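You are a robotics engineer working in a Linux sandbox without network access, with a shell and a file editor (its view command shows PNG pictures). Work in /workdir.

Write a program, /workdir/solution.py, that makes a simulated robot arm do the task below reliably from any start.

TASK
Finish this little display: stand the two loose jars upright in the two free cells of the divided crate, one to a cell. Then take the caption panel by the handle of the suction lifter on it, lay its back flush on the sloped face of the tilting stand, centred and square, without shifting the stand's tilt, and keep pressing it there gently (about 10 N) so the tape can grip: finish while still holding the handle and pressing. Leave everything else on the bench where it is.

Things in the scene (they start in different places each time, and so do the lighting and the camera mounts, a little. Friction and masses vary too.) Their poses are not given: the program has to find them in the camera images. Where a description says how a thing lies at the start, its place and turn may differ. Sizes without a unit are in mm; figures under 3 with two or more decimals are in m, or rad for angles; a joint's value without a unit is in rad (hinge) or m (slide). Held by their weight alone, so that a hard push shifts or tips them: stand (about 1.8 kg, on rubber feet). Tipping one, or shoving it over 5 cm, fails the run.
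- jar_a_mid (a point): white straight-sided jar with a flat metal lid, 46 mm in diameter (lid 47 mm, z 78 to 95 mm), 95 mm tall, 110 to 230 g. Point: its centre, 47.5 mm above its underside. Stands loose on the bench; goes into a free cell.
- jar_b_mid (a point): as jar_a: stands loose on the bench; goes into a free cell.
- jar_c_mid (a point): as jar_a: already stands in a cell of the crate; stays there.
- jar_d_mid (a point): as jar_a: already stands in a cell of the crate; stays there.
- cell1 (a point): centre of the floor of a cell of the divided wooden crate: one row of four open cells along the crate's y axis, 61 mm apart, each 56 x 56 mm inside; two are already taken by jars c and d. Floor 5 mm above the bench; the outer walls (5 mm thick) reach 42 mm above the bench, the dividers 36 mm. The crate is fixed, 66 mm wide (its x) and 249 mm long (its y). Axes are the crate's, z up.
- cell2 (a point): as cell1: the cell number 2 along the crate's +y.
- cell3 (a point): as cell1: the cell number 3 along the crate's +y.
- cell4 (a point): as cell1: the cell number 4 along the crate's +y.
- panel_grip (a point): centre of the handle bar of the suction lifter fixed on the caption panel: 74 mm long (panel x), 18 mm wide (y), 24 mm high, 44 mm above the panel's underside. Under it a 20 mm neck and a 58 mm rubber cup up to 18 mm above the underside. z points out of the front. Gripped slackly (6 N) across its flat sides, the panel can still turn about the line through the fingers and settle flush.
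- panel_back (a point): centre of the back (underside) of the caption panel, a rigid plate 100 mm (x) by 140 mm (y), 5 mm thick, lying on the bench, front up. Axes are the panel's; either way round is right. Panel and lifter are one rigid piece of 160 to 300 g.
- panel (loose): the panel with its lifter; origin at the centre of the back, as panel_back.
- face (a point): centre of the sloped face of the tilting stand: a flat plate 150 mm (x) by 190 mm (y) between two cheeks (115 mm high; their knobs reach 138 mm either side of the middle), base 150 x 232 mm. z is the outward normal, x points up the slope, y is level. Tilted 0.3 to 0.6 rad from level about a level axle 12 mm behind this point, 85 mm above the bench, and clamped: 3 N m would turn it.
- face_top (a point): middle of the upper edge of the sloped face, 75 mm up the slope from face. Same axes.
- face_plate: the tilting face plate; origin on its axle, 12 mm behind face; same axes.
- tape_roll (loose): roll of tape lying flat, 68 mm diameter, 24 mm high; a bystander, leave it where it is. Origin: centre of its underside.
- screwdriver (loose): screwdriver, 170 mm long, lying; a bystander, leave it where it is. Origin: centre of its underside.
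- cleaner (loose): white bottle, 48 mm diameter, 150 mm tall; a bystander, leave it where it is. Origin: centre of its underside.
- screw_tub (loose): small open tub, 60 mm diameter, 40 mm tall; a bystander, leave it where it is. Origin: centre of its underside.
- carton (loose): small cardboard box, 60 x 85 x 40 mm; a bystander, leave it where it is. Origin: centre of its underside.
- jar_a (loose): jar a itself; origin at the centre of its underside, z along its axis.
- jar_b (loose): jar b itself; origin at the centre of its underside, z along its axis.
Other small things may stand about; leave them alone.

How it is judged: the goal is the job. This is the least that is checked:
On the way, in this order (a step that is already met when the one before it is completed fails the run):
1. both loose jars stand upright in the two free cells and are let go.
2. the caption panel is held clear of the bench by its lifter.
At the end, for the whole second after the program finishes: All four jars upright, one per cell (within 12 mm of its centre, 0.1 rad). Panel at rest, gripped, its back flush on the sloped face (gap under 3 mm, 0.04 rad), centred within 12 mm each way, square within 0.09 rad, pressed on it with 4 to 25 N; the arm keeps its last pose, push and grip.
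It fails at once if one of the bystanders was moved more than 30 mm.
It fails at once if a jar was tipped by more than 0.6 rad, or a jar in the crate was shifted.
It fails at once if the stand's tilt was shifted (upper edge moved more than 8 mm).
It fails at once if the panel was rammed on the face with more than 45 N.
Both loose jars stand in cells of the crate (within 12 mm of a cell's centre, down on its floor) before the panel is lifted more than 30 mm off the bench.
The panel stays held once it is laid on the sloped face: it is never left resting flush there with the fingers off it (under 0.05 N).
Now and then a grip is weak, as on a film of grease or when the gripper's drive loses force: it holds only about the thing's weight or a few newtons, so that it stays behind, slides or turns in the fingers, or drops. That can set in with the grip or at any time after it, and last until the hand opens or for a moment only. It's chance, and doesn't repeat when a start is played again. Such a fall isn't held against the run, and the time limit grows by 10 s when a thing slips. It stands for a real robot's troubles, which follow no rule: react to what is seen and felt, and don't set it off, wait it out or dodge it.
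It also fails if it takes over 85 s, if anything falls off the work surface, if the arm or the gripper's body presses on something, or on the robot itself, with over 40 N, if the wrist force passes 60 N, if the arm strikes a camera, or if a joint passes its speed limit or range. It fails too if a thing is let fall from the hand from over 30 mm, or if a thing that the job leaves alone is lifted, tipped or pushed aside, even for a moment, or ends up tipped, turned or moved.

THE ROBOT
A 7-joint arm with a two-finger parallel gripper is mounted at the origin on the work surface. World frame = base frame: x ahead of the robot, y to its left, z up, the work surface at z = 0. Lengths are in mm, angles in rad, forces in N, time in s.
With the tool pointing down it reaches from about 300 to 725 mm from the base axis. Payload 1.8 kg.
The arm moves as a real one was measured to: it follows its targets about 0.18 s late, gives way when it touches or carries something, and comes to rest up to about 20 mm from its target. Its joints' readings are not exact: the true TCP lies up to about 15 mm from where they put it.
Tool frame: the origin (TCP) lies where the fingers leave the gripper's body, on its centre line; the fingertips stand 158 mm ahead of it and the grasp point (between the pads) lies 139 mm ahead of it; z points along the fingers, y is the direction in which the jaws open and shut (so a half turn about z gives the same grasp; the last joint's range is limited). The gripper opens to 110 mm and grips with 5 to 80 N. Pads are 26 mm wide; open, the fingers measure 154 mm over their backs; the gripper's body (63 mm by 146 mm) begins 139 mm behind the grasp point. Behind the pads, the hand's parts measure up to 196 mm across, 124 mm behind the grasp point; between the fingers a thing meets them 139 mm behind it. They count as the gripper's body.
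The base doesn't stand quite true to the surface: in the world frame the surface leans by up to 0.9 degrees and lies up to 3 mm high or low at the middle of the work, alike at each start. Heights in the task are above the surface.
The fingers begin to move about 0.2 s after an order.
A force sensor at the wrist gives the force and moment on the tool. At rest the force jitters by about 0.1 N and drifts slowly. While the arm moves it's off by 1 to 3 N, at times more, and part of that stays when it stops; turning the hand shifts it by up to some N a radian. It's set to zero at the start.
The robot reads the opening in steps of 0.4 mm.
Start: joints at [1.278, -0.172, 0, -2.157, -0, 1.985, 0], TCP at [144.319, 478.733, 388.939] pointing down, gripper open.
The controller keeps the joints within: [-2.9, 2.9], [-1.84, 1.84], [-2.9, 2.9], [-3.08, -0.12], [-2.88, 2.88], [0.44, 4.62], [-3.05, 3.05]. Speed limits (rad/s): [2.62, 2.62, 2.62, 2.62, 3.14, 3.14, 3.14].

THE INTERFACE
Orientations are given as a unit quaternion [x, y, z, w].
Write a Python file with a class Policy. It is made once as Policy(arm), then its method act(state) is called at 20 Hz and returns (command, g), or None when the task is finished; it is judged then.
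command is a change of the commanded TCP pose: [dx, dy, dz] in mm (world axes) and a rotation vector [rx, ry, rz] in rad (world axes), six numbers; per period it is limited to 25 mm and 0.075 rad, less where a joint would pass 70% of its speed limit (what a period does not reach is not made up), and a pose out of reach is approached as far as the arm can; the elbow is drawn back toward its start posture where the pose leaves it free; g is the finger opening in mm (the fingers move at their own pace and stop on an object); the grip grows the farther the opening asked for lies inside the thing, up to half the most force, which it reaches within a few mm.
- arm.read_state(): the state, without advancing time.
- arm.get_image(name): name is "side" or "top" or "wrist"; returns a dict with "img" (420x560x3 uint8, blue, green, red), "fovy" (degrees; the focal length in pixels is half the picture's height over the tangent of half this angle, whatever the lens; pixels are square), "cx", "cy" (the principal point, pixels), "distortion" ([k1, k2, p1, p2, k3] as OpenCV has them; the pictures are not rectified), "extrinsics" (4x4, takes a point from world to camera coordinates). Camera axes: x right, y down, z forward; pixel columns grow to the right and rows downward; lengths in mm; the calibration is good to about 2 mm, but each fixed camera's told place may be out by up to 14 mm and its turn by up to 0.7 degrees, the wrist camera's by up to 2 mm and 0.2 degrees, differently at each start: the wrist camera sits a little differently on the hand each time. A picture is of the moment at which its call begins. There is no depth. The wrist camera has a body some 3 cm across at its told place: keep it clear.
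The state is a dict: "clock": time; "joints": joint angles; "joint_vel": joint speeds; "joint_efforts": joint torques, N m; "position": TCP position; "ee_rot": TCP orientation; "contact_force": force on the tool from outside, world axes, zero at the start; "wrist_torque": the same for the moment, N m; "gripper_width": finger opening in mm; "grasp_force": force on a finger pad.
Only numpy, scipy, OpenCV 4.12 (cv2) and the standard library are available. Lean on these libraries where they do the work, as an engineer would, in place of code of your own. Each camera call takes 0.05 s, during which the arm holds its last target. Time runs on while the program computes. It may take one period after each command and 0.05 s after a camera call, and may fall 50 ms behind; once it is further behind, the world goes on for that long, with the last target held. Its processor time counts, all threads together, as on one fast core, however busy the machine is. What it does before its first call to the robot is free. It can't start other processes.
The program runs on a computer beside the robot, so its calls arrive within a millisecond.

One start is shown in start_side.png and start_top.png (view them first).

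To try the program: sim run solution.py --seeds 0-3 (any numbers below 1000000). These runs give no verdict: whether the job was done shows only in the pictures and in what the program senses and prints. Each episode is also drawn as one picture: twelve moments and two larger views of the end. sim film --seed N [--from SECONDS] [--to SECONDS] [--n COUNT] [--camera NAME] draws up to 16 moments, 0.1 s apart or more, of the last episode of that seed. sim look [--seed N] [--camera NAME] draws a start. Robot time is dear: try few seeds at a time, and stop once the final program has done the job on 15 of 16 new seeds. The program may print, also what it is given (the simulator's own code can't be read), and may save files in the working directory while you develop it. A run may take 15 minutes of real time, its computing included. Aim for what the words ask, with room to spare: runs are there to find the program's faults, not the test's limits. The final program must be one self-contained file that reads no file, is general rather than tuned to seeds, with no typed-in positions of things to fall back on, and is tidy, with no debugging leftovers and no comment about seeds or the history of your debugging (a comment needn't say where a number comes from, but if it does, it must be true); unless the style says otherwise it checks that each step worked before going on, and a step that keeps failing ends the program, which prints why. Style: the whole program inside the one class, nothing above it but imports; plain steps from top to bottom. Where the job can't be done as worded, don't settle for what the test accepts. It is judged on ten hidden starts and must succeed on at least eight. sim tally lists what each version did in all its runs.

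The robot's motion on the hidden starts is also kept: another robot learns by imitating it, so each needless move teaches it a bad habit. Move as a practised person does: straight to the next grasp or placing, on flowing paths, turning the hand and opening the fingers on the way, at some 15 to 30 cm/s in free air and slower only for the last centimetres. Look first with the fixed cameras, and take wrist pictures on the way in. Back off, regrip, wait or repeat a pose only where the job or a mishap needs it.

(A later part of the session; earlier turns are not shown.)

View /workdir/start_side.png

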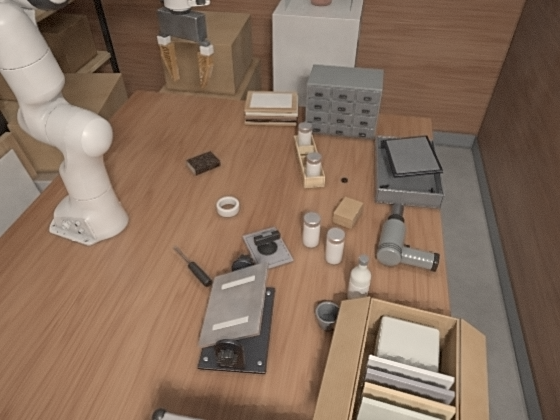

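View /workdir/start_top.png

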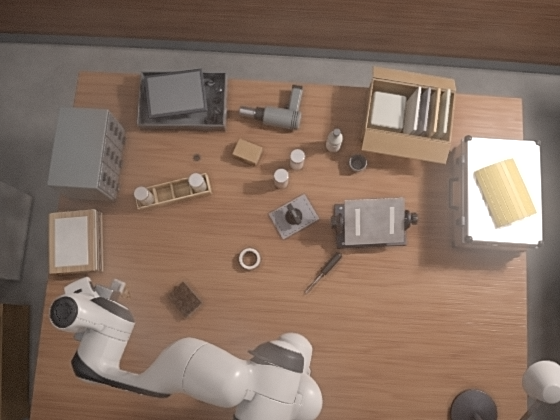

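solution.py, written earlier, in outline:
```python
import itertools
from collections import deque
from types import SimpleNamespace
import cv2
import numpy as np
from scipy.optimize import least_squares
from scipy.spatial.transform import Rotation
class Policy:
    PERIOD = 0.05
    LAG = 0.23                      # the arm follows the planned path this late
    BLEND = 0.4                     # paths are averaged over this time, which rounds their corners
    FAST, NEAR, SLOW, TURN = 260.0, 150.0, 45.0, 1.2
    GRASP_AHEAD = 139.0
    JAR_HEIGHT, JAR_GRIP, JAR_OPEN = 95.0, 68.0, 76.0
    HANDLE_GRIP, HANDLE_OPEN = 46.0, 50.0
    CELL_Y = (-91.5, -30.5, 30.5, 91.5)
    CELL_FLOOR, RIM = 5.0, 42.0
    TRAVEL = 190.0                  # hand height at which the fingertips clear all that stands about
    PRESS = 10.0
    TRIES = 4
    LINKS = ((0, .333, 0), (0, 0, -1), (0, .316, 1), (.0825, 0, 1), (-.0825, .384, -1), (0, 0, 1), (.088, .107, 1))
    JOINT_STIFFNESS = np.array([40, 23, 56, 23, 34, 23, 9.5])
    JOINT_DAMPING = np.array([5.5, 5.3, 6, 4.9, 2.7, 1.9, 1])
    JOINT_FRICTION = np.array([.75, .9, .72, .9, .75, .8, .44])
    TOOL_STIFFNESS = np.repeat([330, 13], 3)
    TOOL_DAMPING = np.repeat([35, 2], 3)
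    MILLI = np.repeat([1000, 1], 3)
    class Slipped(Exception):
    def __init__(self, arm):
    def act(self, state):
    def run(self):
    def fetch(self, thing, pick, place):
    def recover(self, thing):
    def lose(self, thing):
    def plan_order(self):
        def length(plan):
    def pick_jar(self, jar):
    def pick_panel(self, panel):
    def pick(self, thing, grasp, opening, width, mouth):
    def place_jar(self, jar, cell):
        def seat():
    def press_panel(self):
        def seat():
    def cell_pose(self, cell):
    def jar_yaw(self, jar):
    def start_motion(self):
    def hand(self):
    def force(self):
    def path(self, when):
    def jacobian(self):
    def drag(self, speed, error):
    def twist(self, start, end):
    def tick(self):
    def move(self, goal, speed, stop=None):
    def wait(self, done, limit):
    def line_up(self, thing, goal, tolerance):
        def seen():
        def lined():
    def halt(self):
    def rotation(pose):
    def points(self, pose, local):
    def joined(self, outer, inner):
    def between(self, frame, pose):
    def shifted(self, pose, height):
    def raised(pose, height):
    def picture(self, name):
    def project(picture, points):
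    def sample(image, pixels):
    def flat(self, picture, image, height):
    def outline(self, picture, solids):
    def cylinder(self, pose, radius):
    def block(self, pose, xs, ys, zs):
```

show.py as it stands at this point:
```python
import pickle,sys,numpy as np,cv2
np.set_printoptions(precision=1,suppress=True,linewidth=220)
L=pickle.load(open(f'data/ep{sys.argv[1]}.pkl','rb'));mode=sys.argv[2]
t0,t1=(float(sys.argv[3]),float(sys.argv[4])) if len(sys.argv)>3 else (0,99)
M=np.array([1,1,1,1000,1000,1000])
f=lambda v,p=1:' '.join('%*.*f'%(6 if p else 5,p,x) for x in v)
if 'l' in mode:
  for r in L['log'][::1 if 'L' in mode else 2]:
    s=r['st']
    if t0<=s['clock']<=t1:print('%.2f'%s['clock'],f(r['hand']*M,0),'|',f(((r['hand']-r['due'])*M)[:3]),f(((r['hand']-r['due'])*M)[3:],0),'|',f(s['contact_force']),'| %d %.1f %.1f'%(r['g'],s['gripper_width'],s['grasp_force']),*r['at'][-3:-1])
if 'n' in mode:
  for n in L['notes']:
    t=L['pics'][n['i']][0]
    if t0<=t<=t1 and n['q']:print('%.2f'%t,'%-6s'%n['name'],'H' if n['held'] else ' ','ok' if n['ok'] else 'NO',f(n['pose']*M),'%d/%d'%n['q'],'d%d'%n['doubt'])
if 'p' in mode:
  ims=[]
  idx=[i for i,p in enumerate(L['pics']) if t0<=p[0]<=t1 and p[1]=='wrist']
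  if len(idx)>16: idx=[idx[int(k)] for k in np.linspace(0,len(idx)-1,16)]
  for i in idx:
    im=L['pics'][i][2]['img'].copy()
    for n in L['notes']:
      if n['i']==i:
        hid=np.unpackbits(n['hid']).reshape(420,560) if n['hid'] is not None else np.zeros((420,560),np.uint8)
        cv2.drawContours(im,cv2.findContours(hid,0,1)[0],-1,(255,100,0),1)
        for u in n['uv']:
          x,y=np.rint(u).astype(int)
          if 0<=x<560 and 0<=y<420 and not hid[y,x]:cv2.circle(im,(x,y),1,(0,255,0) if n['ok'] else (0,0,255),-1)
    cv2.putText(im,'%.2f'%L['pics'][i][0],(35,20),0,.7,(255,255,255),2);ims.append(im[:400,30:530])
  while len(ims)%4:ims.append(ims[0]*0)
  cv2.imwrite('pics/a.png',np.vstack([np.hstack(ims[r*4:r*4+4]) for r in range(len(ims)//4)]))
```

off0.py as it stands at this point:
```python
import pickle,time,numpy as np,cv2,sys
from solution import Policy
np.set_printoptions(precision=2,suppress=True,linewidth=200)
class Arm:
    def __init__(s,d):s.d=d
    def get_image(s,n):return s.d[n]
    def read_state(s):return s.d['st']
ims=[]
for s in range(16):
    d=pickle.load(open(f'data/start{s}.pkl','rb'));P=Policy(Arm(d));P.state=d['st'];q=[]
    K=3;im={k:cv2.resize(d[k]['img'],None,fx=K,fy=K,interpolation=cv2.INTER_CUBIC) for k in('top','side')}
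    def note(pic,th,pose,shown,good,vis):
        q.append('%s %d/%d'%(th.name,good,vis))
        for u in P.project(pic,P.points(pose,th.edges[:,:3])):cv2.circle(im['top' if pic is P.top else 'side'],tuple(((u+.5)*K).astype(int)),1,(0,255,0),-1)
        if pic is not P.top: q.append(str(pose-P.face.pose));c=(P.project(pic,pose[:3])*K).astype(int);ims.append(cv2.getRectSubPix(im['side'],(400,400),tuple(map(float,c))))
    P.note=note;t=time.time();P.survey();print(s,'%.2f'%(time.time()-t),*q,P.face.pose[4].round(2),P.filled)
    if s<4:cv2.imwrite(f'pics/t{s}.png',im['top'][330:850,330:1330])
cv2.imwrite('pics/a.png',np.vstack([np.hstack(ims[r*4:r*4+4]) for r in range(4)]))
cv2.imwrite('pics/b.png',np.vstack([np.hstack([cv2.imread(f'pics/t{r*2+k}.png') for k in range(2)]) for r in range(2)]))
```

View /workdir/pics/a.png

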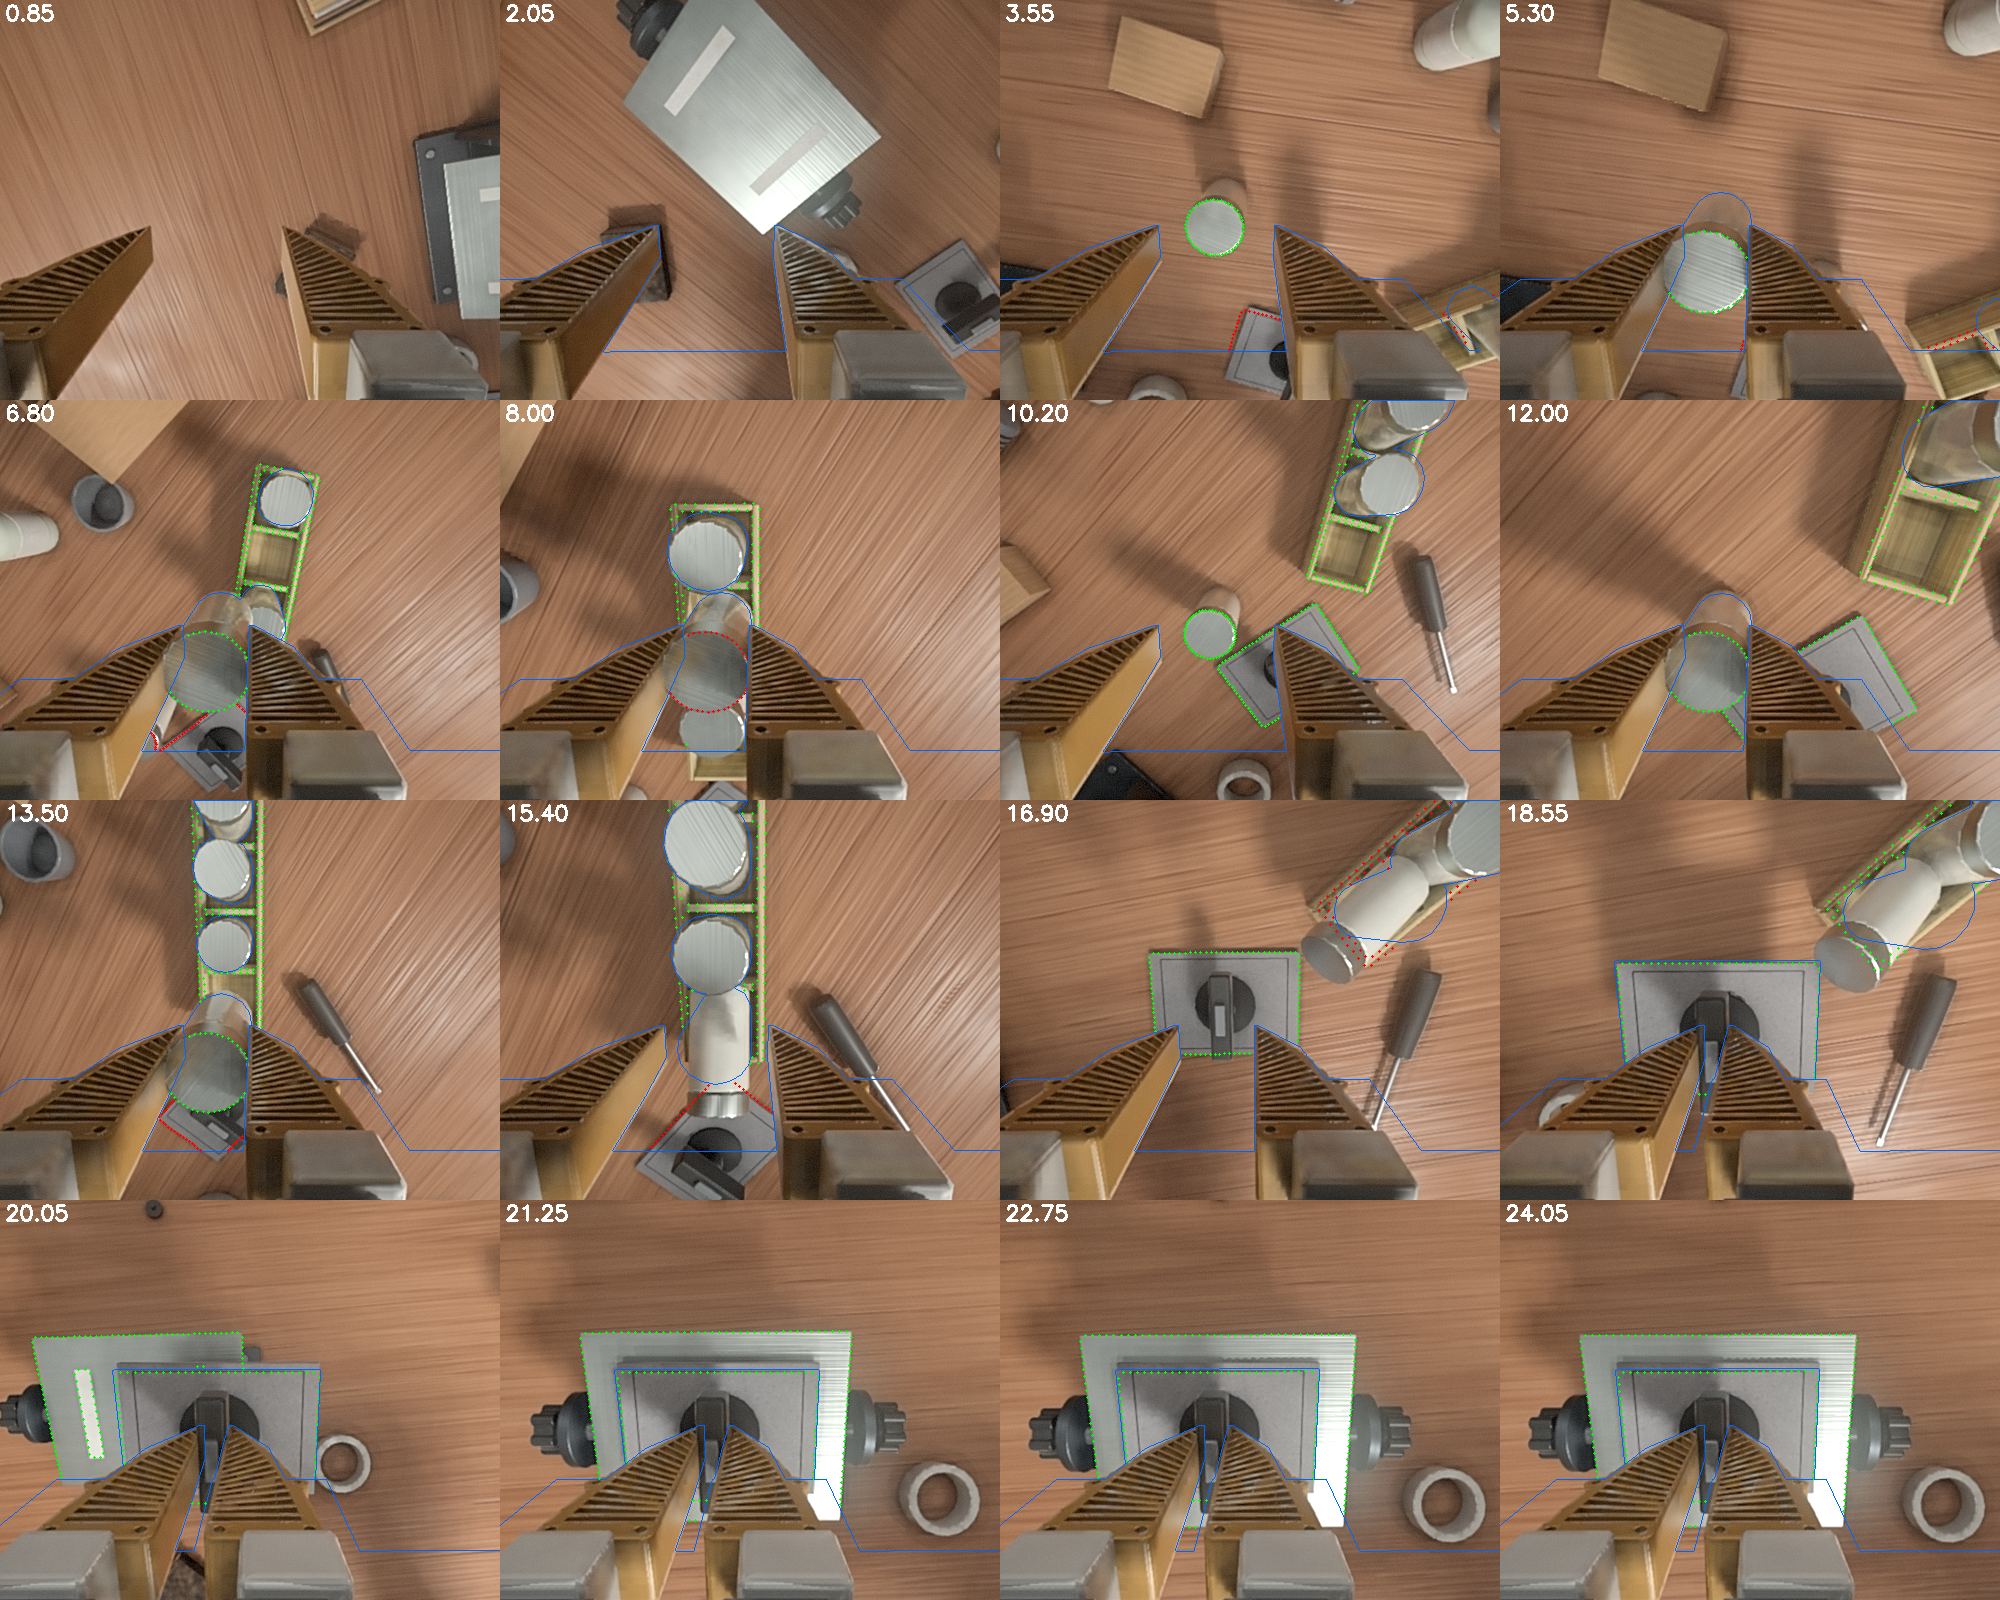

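```bash
cd /workdir; cat > zoom.py <<'E'
import pickle,sys,numpy as np,cv2
L=pickle.load(open(f'data/ep{sys.argv[1]}.pkl','rb'));x,y,w=map(int,sys.argv[2:5]);K=640/w;ims=[]
for t in map(float,sys.argv[5:]):
    i=int(np.argmin([abs(p[0]-t) for p in L['pics']]))
    im=cv2.resize(L['pics'][i][2]['img'][y:y+w,x:x+w],(640,640),interpolation=cv2.INTER_CUBIC)
    for n in L['notes']:
      if n['i']==i and n['q']:
        hid=np.unpackbits(n['hid']).reshape(420,560)
        for u in n['uv']:
          a,b=np.rint(u).astype(int)
          if 0<=a<560 and 0<=b<420 and not hid[b,a]:cv2.circle(im,tuple(np.rint((u-[x,y]+.5)*K-.5).astype(int)),1,(0,255,0) if n['ok'] else (0,0,255),-1)
    cv2.putText(im,'%.2f'%L['pics'][i][0],(5,20),0,.7,(255,255,255),2);ims.append(im)
while len(ims)%3:ims.append(ims[0]*0)
cv2.imwrite('pics/b.png',np.vstack([np.hstack(ims[r*3:r*3+3]) for r in range(len(ims)//3)]))
E
python3 zoom.py 1 140 90 230 7.4 8.0 9.0 13.5 14.1 14.4; sim film --seed 1 --from 14 --to 15.6 --n 12 --camera side
```

View /workdir/pics/b.png

```text
picture: /workdir/pics/part_0_1.png
```

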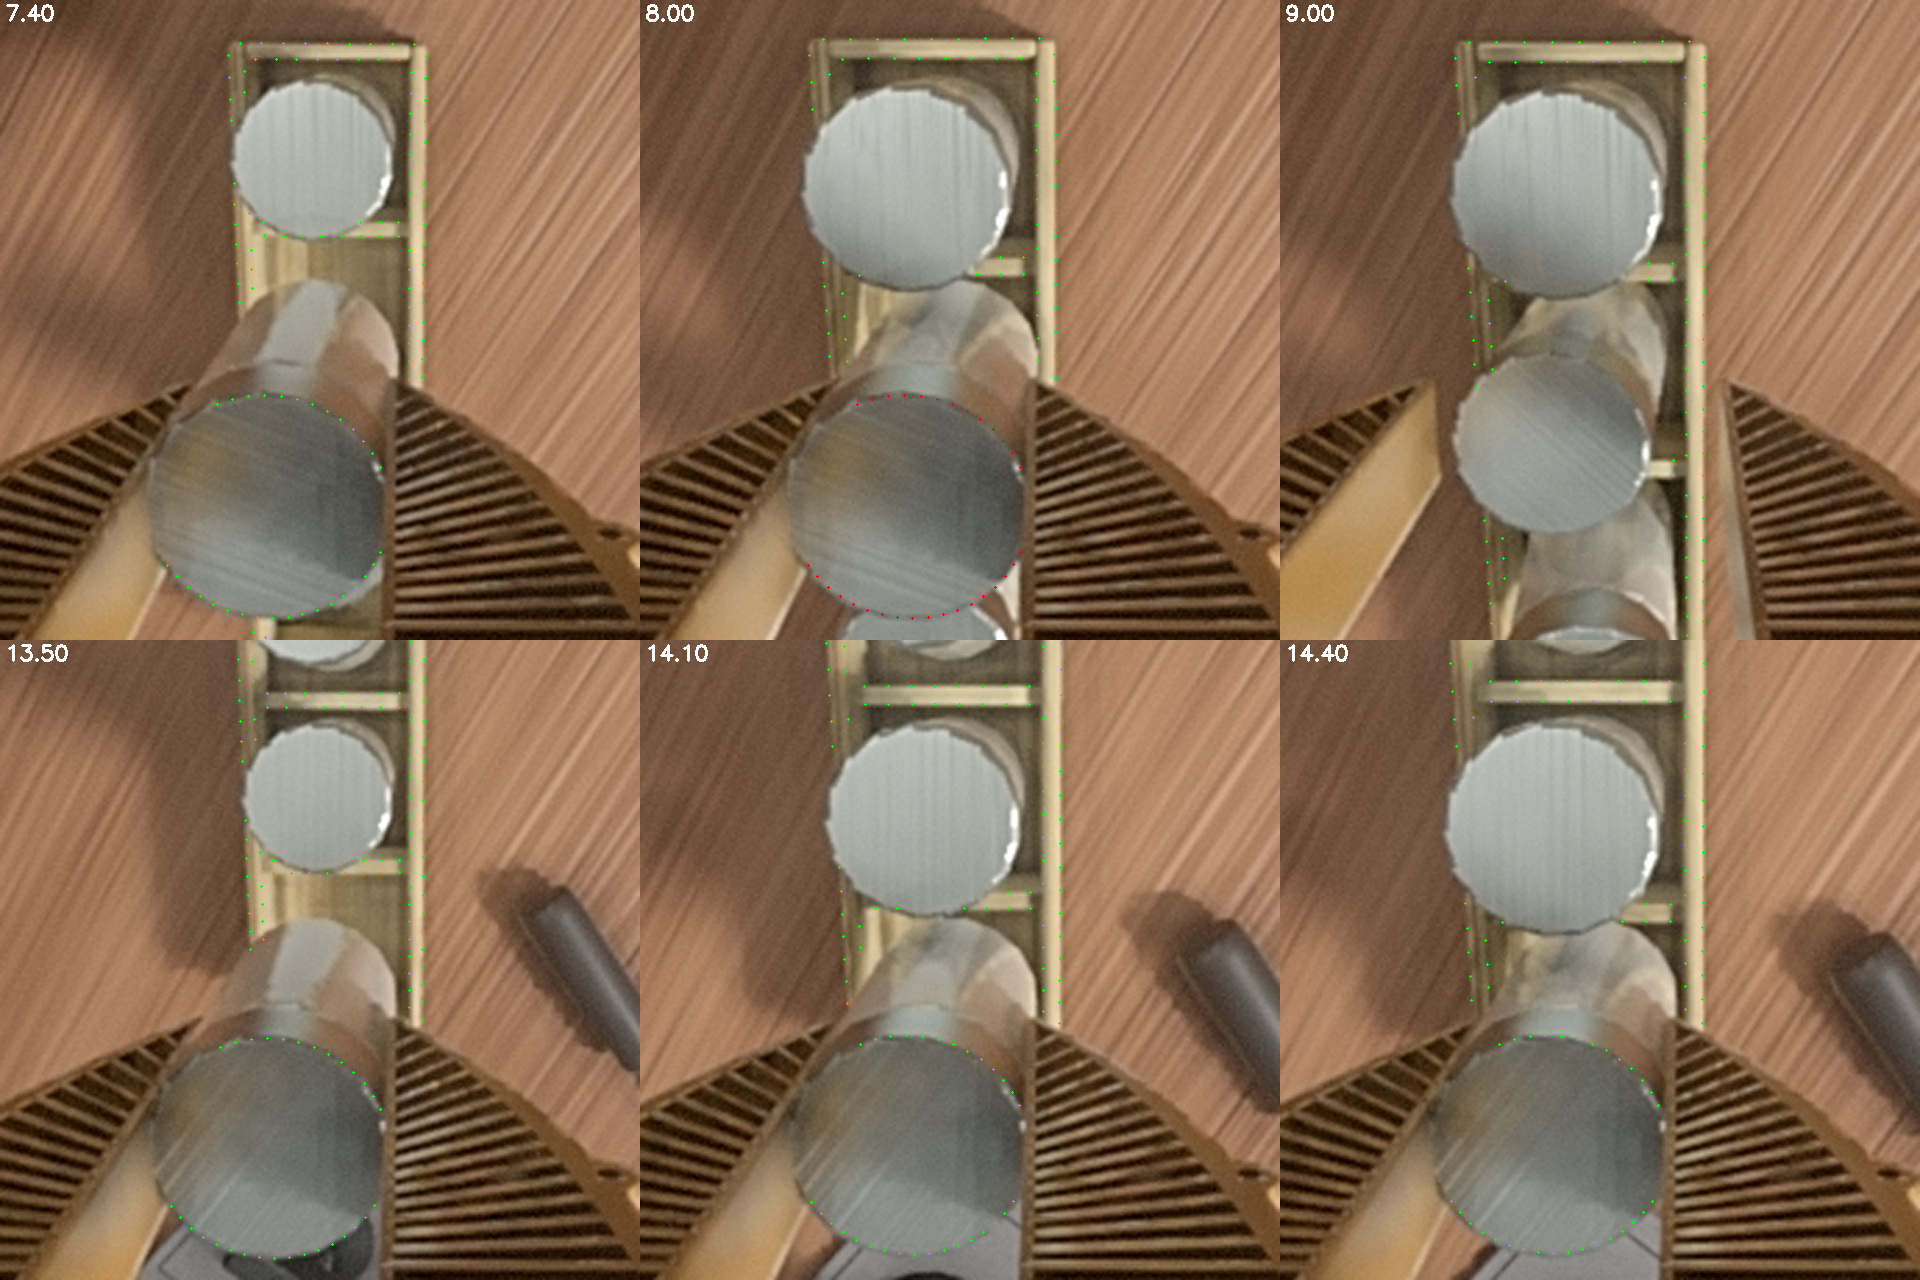

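```bash
cd /workdir; cat > cal.py <<'E'
import pickle,sys,numpy as np,cv2
from solution import Policy
np.set_printoptions(precision=1,suppress=True,linewidth=220)
class Arm:
    def get_image(s,n):return s.c
A=Arm();P=Policy(A);M=np.array([1,1,1,1e3,1e3,1e3])
for ep in sys.argv[1:]:
  L=pickle.load(open(f'data/ep{ep}.pkl','rb'))
  for i,(t,name,c,st) in enumerate(L['pics']):
    if name!='wrist':continue
    A.c=c;pic=P.picture(name);got={}
    for n in L['notes']:
      if n['i']==i and n['ok'] and not n['held']:
        e={'jar':P.lid_edges(),'panel':P.box_edges(50,70,5),'crate':P.crate_edges(),'stand':P.face_edges()}[n['name']]
        if n['q'][0]<{'jar':38,'panel':60,'crate':80,'stand':120}[n['name']]:continue
        th=P.thing(n['name'],n['pose'],e,[20,20,20]+[1e-4 if n['name']=='jar' else .04]*3,4);hid=np.unpackbits(n['hid']).reshape(420,560)
        if P.fit(pic,th,hid):got[n['name']]=th.pose
    out=[]
    if 'crate' in got:
      for y in P.CELL_Y:
        th=P.thing('jar',P.joined(got['crate'],[0,y,5,0,0,0]),P.lid_edges(),[20,20,20,1e-4,1e-4,1e-4],6)
        if P.fit(pic,th) and th.q[0]>42:out.append('lid-crate %s'%P.between(got['crate'],th.pose)[:3])
    if 'panel' in got:
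      for k in('jar','crate','stand'):
        if k in got:out.append('%s-panel %s'%(k,(P.between(got['panel'],got[k])*M)[[0,1,2,4,5]]))
    if got:print(ep,'%.2f'%t,*['%s %s'%(k,(v*M)[[2,4,5]]) for k,v in got.items()],'|',*out)
E
python3 cal.py 1; python3 - <<'E'
import pickle,numpy as np
np.set_printoptions(precision=2,suppress=True)
L=pickle.load(open('/workdir/data/ep1.pkl','rb'))
for r in L['log']:
    s=r['st']
    if 8.1<s['clock']<8.55 or 14.45<s['clock']<14.9:print('%.2f'%s['clock'],r['hand'],s['contact_force'],s['wrist_torque'])
E
```

```text
1 2.35 jar [-0. -0. -0.] |
1 2.65 jar [-2.8 -0.  -0. ] |
1 2.95 jar [-5.2 -0.  -0. ] |
1 3.25 jar [-7.7 -0.  -0. ] |
1 3.55 jar [-7.7 -0.  -0. ] |
1 3.85 jar [-7. -0. -0.] |
1 5.90 crate [  9.1  -9.5 -24.7] | lid-crate [-3.9 29.5 -2.1]
1 6.20 crate [  6.4  -3.3 -27.8] | lid-crate [-4.  30.5 -4.5]
1 6.50 crate [  4.5 -12.8 -26.8] | lid-crate [ -1.2 -92.9  -3.5] lid-crate [-1.1 32.1 -3.8]
1 6.80 crate [  4.5  -2.5 -24.8] | lid-crate [  0.2 -91.1  -4.4]
1 9.00 crate [  4.    2.4 -33. ] |
1 9.30 crate [  3.7   6.3 -40.7] | lid-crate [ 0.9 30.8  1.4]
1 9.60 crate [  3.9  -0.4 -34.5] | lid-crate [  0.5 -92.5  -6.1]
1 9.90 crate [  7.   -5.9 -45.2] |
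1 10.20 jar [-8.6 -0.  -0. ] panel [ -3.3 -17.9 -15.6] | jar-panel [103.3  27.1  -6.8  14.9  18.5]
1 10.50 jar [-8. -0. -0.] panel [ -2.5 -15.  -19.6] | jar-panel [103.3  26.5  -6.6  11.3  21.9]
1 10.80 jar [-7.8 -0.  -0. ] |
1 12.90 crate [ 10.4   0.6 -57. ] | lid-crate [-1.4 27.4 -6.5]
1 13.20 crate [  4.1  -9.  -28.1] | lid-crate [  2.5 -35.1  -4.8]
1 13.50 crate [  5.6  -7.5 -27.3] | lid-crate [  3.3 -34.7  -7. ]
1 13.80 crate [  5.1  -8.1 -22.9] | lid-crate [  3.1 -34.6  -5.5]
1 15.40 crate [  5.2 -15.2 -24.7] |
1 15.70 crate [  5.7   2.3 -21.1] |
1 16.30 panel [ -2.7 -14.  -21.3] |
1 16.60 panel [ -1.8  -6.4 -15.8] |
1 16.90 panel [ -1.5 -14.5 -21.2] |
1 17.20 panel [ -2.  -14.6 -12.7] |
8.15 [ 558.28 -268.5   109.5    -1.02    0.     -0.  ] [-5.4   3.31 -1.75] [ 0.02 -0.03 -0.07]
8.20 [ 558.57 -268.01  106.86   -1.02    0.     -0.  ] [-5.58  4.29 -2.03] [ 0.02 -0.04 -0.09]
8.25 [ 558.83 -267.76  103.97   -1.02   -0.     -0.  ] [-6.35  3.8  -1.7 ] [ 0.01 -0.03 -0.07]
8.30 [ 558.9  -267.71  100.79   -1.02   -0.     -0.  ] [-6.17  3.94 -1.16] [ 0.01 -0.04 -0.07]
8.35 [ 558.87 -267.77   97.46   -1.02   -0.      0.  ] [-11.02   7.11  16.98] [ 1.11  1.38 -0.12]
8.40 [ 559.01 -267.56   97.21   -1.02   -0.      0.  ] [-7.89  5.49  6.52] [ 0.75  0.58 -0.06]
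8.45 [ 559.2  -267.18   97.18   -1.02    0.      0.  ] [-7.65  4.88  5.53] [ 0.32  0.67 -0.1 ]
8.50 [ 559.32 -267.18   97.52   -1.02    0.      0.  ] [-6.64  4.4   0.78] [ 0.35  0.29 -0.08]
14.50 [ 498.27 -163.94  104.68   -1.03   -0.     -0.  ] [-6.06  4.23 -2.15] [ 0.02 -0.06 -0.07]
14.55 [ 498.09 -163.78  101.65   -1.03   -0.     -0.  ] [-5.96  3.87 -1.39] [ 0.04 -0.03 -0.07]
14.60 [ 498.09 -163.8    98.68   -1.03   -0.     -0.  ] [-5.25  3.88 -1.5 ] [ 0.03 -0.04 -0.07]
14.65 [ 498.28 -163.54   97.52   -1.03   -0.     -0.  ] [-7.92  3.3   7.11] [-0.29  0.68 -0.12]
14.70 [ 499.05 -163.68   97.78   -1.03   -0.      0.  ] [-7.44  4.26  6.93] [ 0.18  0.69 -0.08]
14.75 [ 499.46 -163.77   97.78   -1.03   -0.01    0.  ] [-7.73  4.3   7.74] [ 0.25  0.77 -0.09]
14.80 [ 499.66 -163.82   97.74   -1.03   -0.01    0.  ] [-7.95  4.4   9.04] [ 0.23  0.83 -0.11]
14.85 [ 499.69 -163.88   97.84   -1.03   -0.01    0.  ] [-7.56  4.53  6.63] [ 0.28  0.6  -0.1 ]
```

```bash
cd /workdir; python3 - <<'E'
import pickle,numpy as np,cv2
from solution import Policy
from scipy.signal import find_peaks
class Arm:
    def get_image(s,n):return s.c
A=Arm();P=Policy(A)
L=pickle.load(open('data/ep1.pkl','rb'))
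for n in L['notes']:
  if n['name']=='panel' and n['ok'] and not n['held'] and L['pics'][n['i']][0]>16.5:
    A.c=L['pics'][n['i']][2];pic=P.picture('w')
    a=np.arange(-80,80,.2);X,Y=np.meshgrid(a,a,indexing='ij')
    o=P.sample(pic.green,P.project(pic,P.points(n['pose'],np.dstack([X,Y,0*X+5]).reshape(-1,3)).reshape(800,800,3)))
    print('y',a[find_peaks(-o[(a>10)&(a<38)].mean(0),prominence=10)[0]],'x',a[find_peaks(-o[:,(abs(a)>20)&(abs(a)<35)].mean(1),prominence=6)[0]])
E
sed -n 55,200p solution.py
```

```text
y [-72.8 -59.   -8.6  17.4  59.6  72.4] x [-76.  -69.8 -61.4 -53.4 -44.  -37.8   1.6  44.4  51.8]
y [-72.  -58.8  -7.8  18.   59.8  71.8] x [-77.8 -71.2 -65.8 -59.8 -53.  -44.  -33.   -2.2  44.4  51.8]
y [-71.6 -59.   -7.6  -3.2  18.6  59.8  71.6] x [-71.2 -66.4 -61.4 -52.  -44.4 -35.8 -24.  -11.6  44.6  51.2]
        except RuntimeError as why:
            print("Stopped:", why)
            return None

    # ------------------------------------------------------------------ the job

    def run(self):
        self.survey()
        self.start_motion()
        for jar, cell in self.plan_order():
            yield from self.fetch(jar, self.pick_jar, lambda: self.place_jar(jar, cell))
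        yield from self.fetch(self.panel, self.pick_panel, self.press_panel)
        print("Done: the jars stand in the crate and the panel is pressed on the stand")

    def fetch(self, thing, pick, place):
        """Pick and place a thing, starting over when it slips."""
        for _ in range(self.TRIES):
            try:
                yield from pick(thing)
                yield from place()
                return
            except self.Slipped as why:
                print(f"At {self.state['clock']:.1f} s {why}")
                yield from self.recover(thing)
        raise RuntimeError(f"the {thing.name} keeps slipping")

    def recover(self, thing):
        self.halt()
        self.opening = self.JAR_OPEN if thing.name == "jar" else self.HANDLE_OPEN
        self.held = None
        self.push, self.trimming = np.zeros(3), np.ones(6)
        self.lose(thing)
        self.watched.append(thing)
        self.looking = True
        yield from self.wait(lambda: False, 1.0)
        self.picture("top"), self.picture("side")

    def lose(self, thing):
        thing.doubt, thing.eye = 30, None
        thing.cov = np.diag(np.square([15, 15, 5] + ([1e-4] * 3 if thing.name == "jar" else [.2, .015, .015])))

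    def plan_order(self):
        """The pairing of jars and free cells that gives the shortest way."""
        def length(plan):
            stops = [self.hand()]
            for jar, cell in plan:
                stops += [jar.pose, self.cell_pose(cell)]
            stops = np.array(stops + [self.panel.pose])[:, :2]
            return np.linalg.norm(np.diff(stops, axis=0), axis=1).sum()
        return min((list(zip(jars, cells)) for jars in itertools.permutations(self.loose)
                    for cells in itertools.permutations(self.free)), key=length)

    def pick_jar(self, jar):
        yaw = self.jar_yaw(jar)
        yield from self.pick(jar, lambda: np.r_[jar.pose[:2], jar.pose[2] + self.JAR_GRIP, yaw, 0, 0],
                             self.JAR_OPEN, 46.0, 55.0)

    def pick_panel(self, panel):
        yield from self.pick(panel, lambda: self.shifted(panel.pose, self.HANDLE_GRIP), self.HANDLE_OPEN, 18.0, 38.0)

    def pick(self, thing, grasp, opening, width, mouth):
        """Fly over a thing, come down around it and close the fingers."""
        if np.linalg.norm(grasp()[:2] - self.lead[:2]) > 25:
            yield from self.move(self.raised(self.lead, self.TRAVEL), self.FAST)
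            self.opening, self.looking = opening, True
            yield from self.move(lambda: self.raised(grasp(), self.TRAVEL), self.FAST)
        yield from self.move(lambda: self.shifted(grasp(), mouth), self.NEAR)
        yield from self.line_up(thing, grasp, 7.0)
        yield from self.move(grasp, 0.7 * self.NEAR)
        self.looking = False
        yield from self.wait(lambda: self.hand()[2] < grasp()[2] + 9, 1.5)
        self.opening = width - 12
        if not (yield from self.wait(lambda: self.state["grasp_force"] > 20, 1.0)):
            raise self.Slipped(f"the grip on the {thing.name} is weak or empty")
        inside = self.between(self.hand(), thing.pose)
        inside[[1, 3, 5]] = 0               # the pads centre and square what they close on
        tilt = [1e-4] * 3 if thing.name == "jar" else [.02, .02, .01]
        self.held = self.thing(thing.name, inside, thing.edges, [2, 2, 3] + tilt, 6)
        self.held.width = self.state["gripper_width"]
        self.watched = [other for other in self.watched if other is not thing]
        self.looking = True

    def place_jar(self, jar, cell):
        def seat():
            upright = self.cell_pose(cell)
            return upright - np.r_[self.rotation(upright).apply(self.held.pose[:3]), 0, 0, 0]
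        yield from self.move(self.raised(self.lead, 160 + self.JAR_GRIP), self.FAST)
        yield from self.move(lambda: self.shifted(seat(), 155), self.FAST)
        yield from self.move(lambda: self.shifted(seat(), self.RIM + 5), 0.8 * self.NEAR)
        yield from self.line_up(self.crate, seat, 3.0)
        rest = self.force()
        touched = lambda: self.force()[2] - rest[2] > 3.5
        if not (yield from self.move(lambda: self.shifted(seat(), 8), 0.5 * self.NEAR, touched)):
            self.looking = False
            if not (yield from self.move(self.shifted(seat(), -4), self.SLOW, touched)):
                yield from self.wait(touched, 0.7)
        self.halt()
        print('set down', self.state['clock'], touched(), self.between(self.cell_pose(cell), self.joined(self.hand(), self.held.pose)).round(2))
        self.opening = 68.0
        self.held = None
        self.filled.append(cell)
        yield from self.wait(lambda: self.state["gripper_width"] > 48, 1.0)

    def press_panel(self):
        def seat():
            return self.joined(self.face.pose, self.between(self.held.pose, np.zeros(6)))
        yield from self.move(self.raised(self.lead, self.TRAVEL + 25), self.FAST)
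        yield from self.move(lambda: self.shifted(seat(), 90), self.FAST)
        yield from self.move(lambda: self.shifted(seat(), 14), 0.6 * self.NEAR)
        yield from self.line_up(self.face, seat, 4.0)
        normal = self.rotation(self.face.pose).apply([0, 0, 1])
        rest = self.force()
        pressing = lambda: (self.force() - rest) @ normal
        yield from self.move(lambda: self.shifted(seat(), -12), 0.5 * self.SLOW, lambda: pressing() > 3)
        self.halt()
        self.trimming = np.repeat([0, 1], 3)
        for _ in range(40):
            self.push -= normal * 3.0 * (self.PRESS - pressing()) * self.PERIOD
            yield from self.tick()
        self.look()
        print('pressed', pressing(), self.between(self.face.pose, self.joined(self.hand(), self.held.pose)).round(3))

    def cell_pose(self, cell):
        pose = self.joined(self.crate.pose, [0, self.CELL_Y[cell], self.CELL_FLOOR, 0, 0, 0])
        return np.r_[pose[:3], self.crate.pose[3] + self.crate_turn, 0, 0]

    def jar_yaw(self, jar):
        """A turn of the hand on the way to the crate's at which both fingers have room."""
        now, then = self.lead[3], self.cell_pose(0)[3]
        blocked = self.clutter.copy()
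        for other in self.loose:
            if other is jar or not any(other is thing for thing in self.watched):
                blocked[self.outline(self.top, [self.cylinder(other.first, 33)]) > 0] = 0
        room = cv2.distanceTransform(1 - self.flat(self.top, blocked, 75), cv2.DIST_L2, 5) * self.STEP
        yaws = np.arctan2(jar.pose[1], jar.pose[0]) + np.arange(-2.4, 2.4, 0.05)
        across = np.c_[-np.sin(yaws), np.cos(yaws)]
        fingers = jar.first[:2] + np.array([-58, -42, 42, 58])[:, None, None] * across
        index = np.rint((fingers - self.grid[0, 0]) / self.STEP).astype(int)
        free = room[index[..., 0], index[..., 1]].min(axis=0)
        cost = abs(yaws - now) + abs(yaws - then) + 0.3 * abs(yaws - (now + then) / 2) + 0.15 * np.maximum(0, 38 - free)
        return yaws[cost.argmin()]

    # ------------------------------------------------------------------ motion

    def start_motion(self):
        self.state = self.arm.read_state()
```

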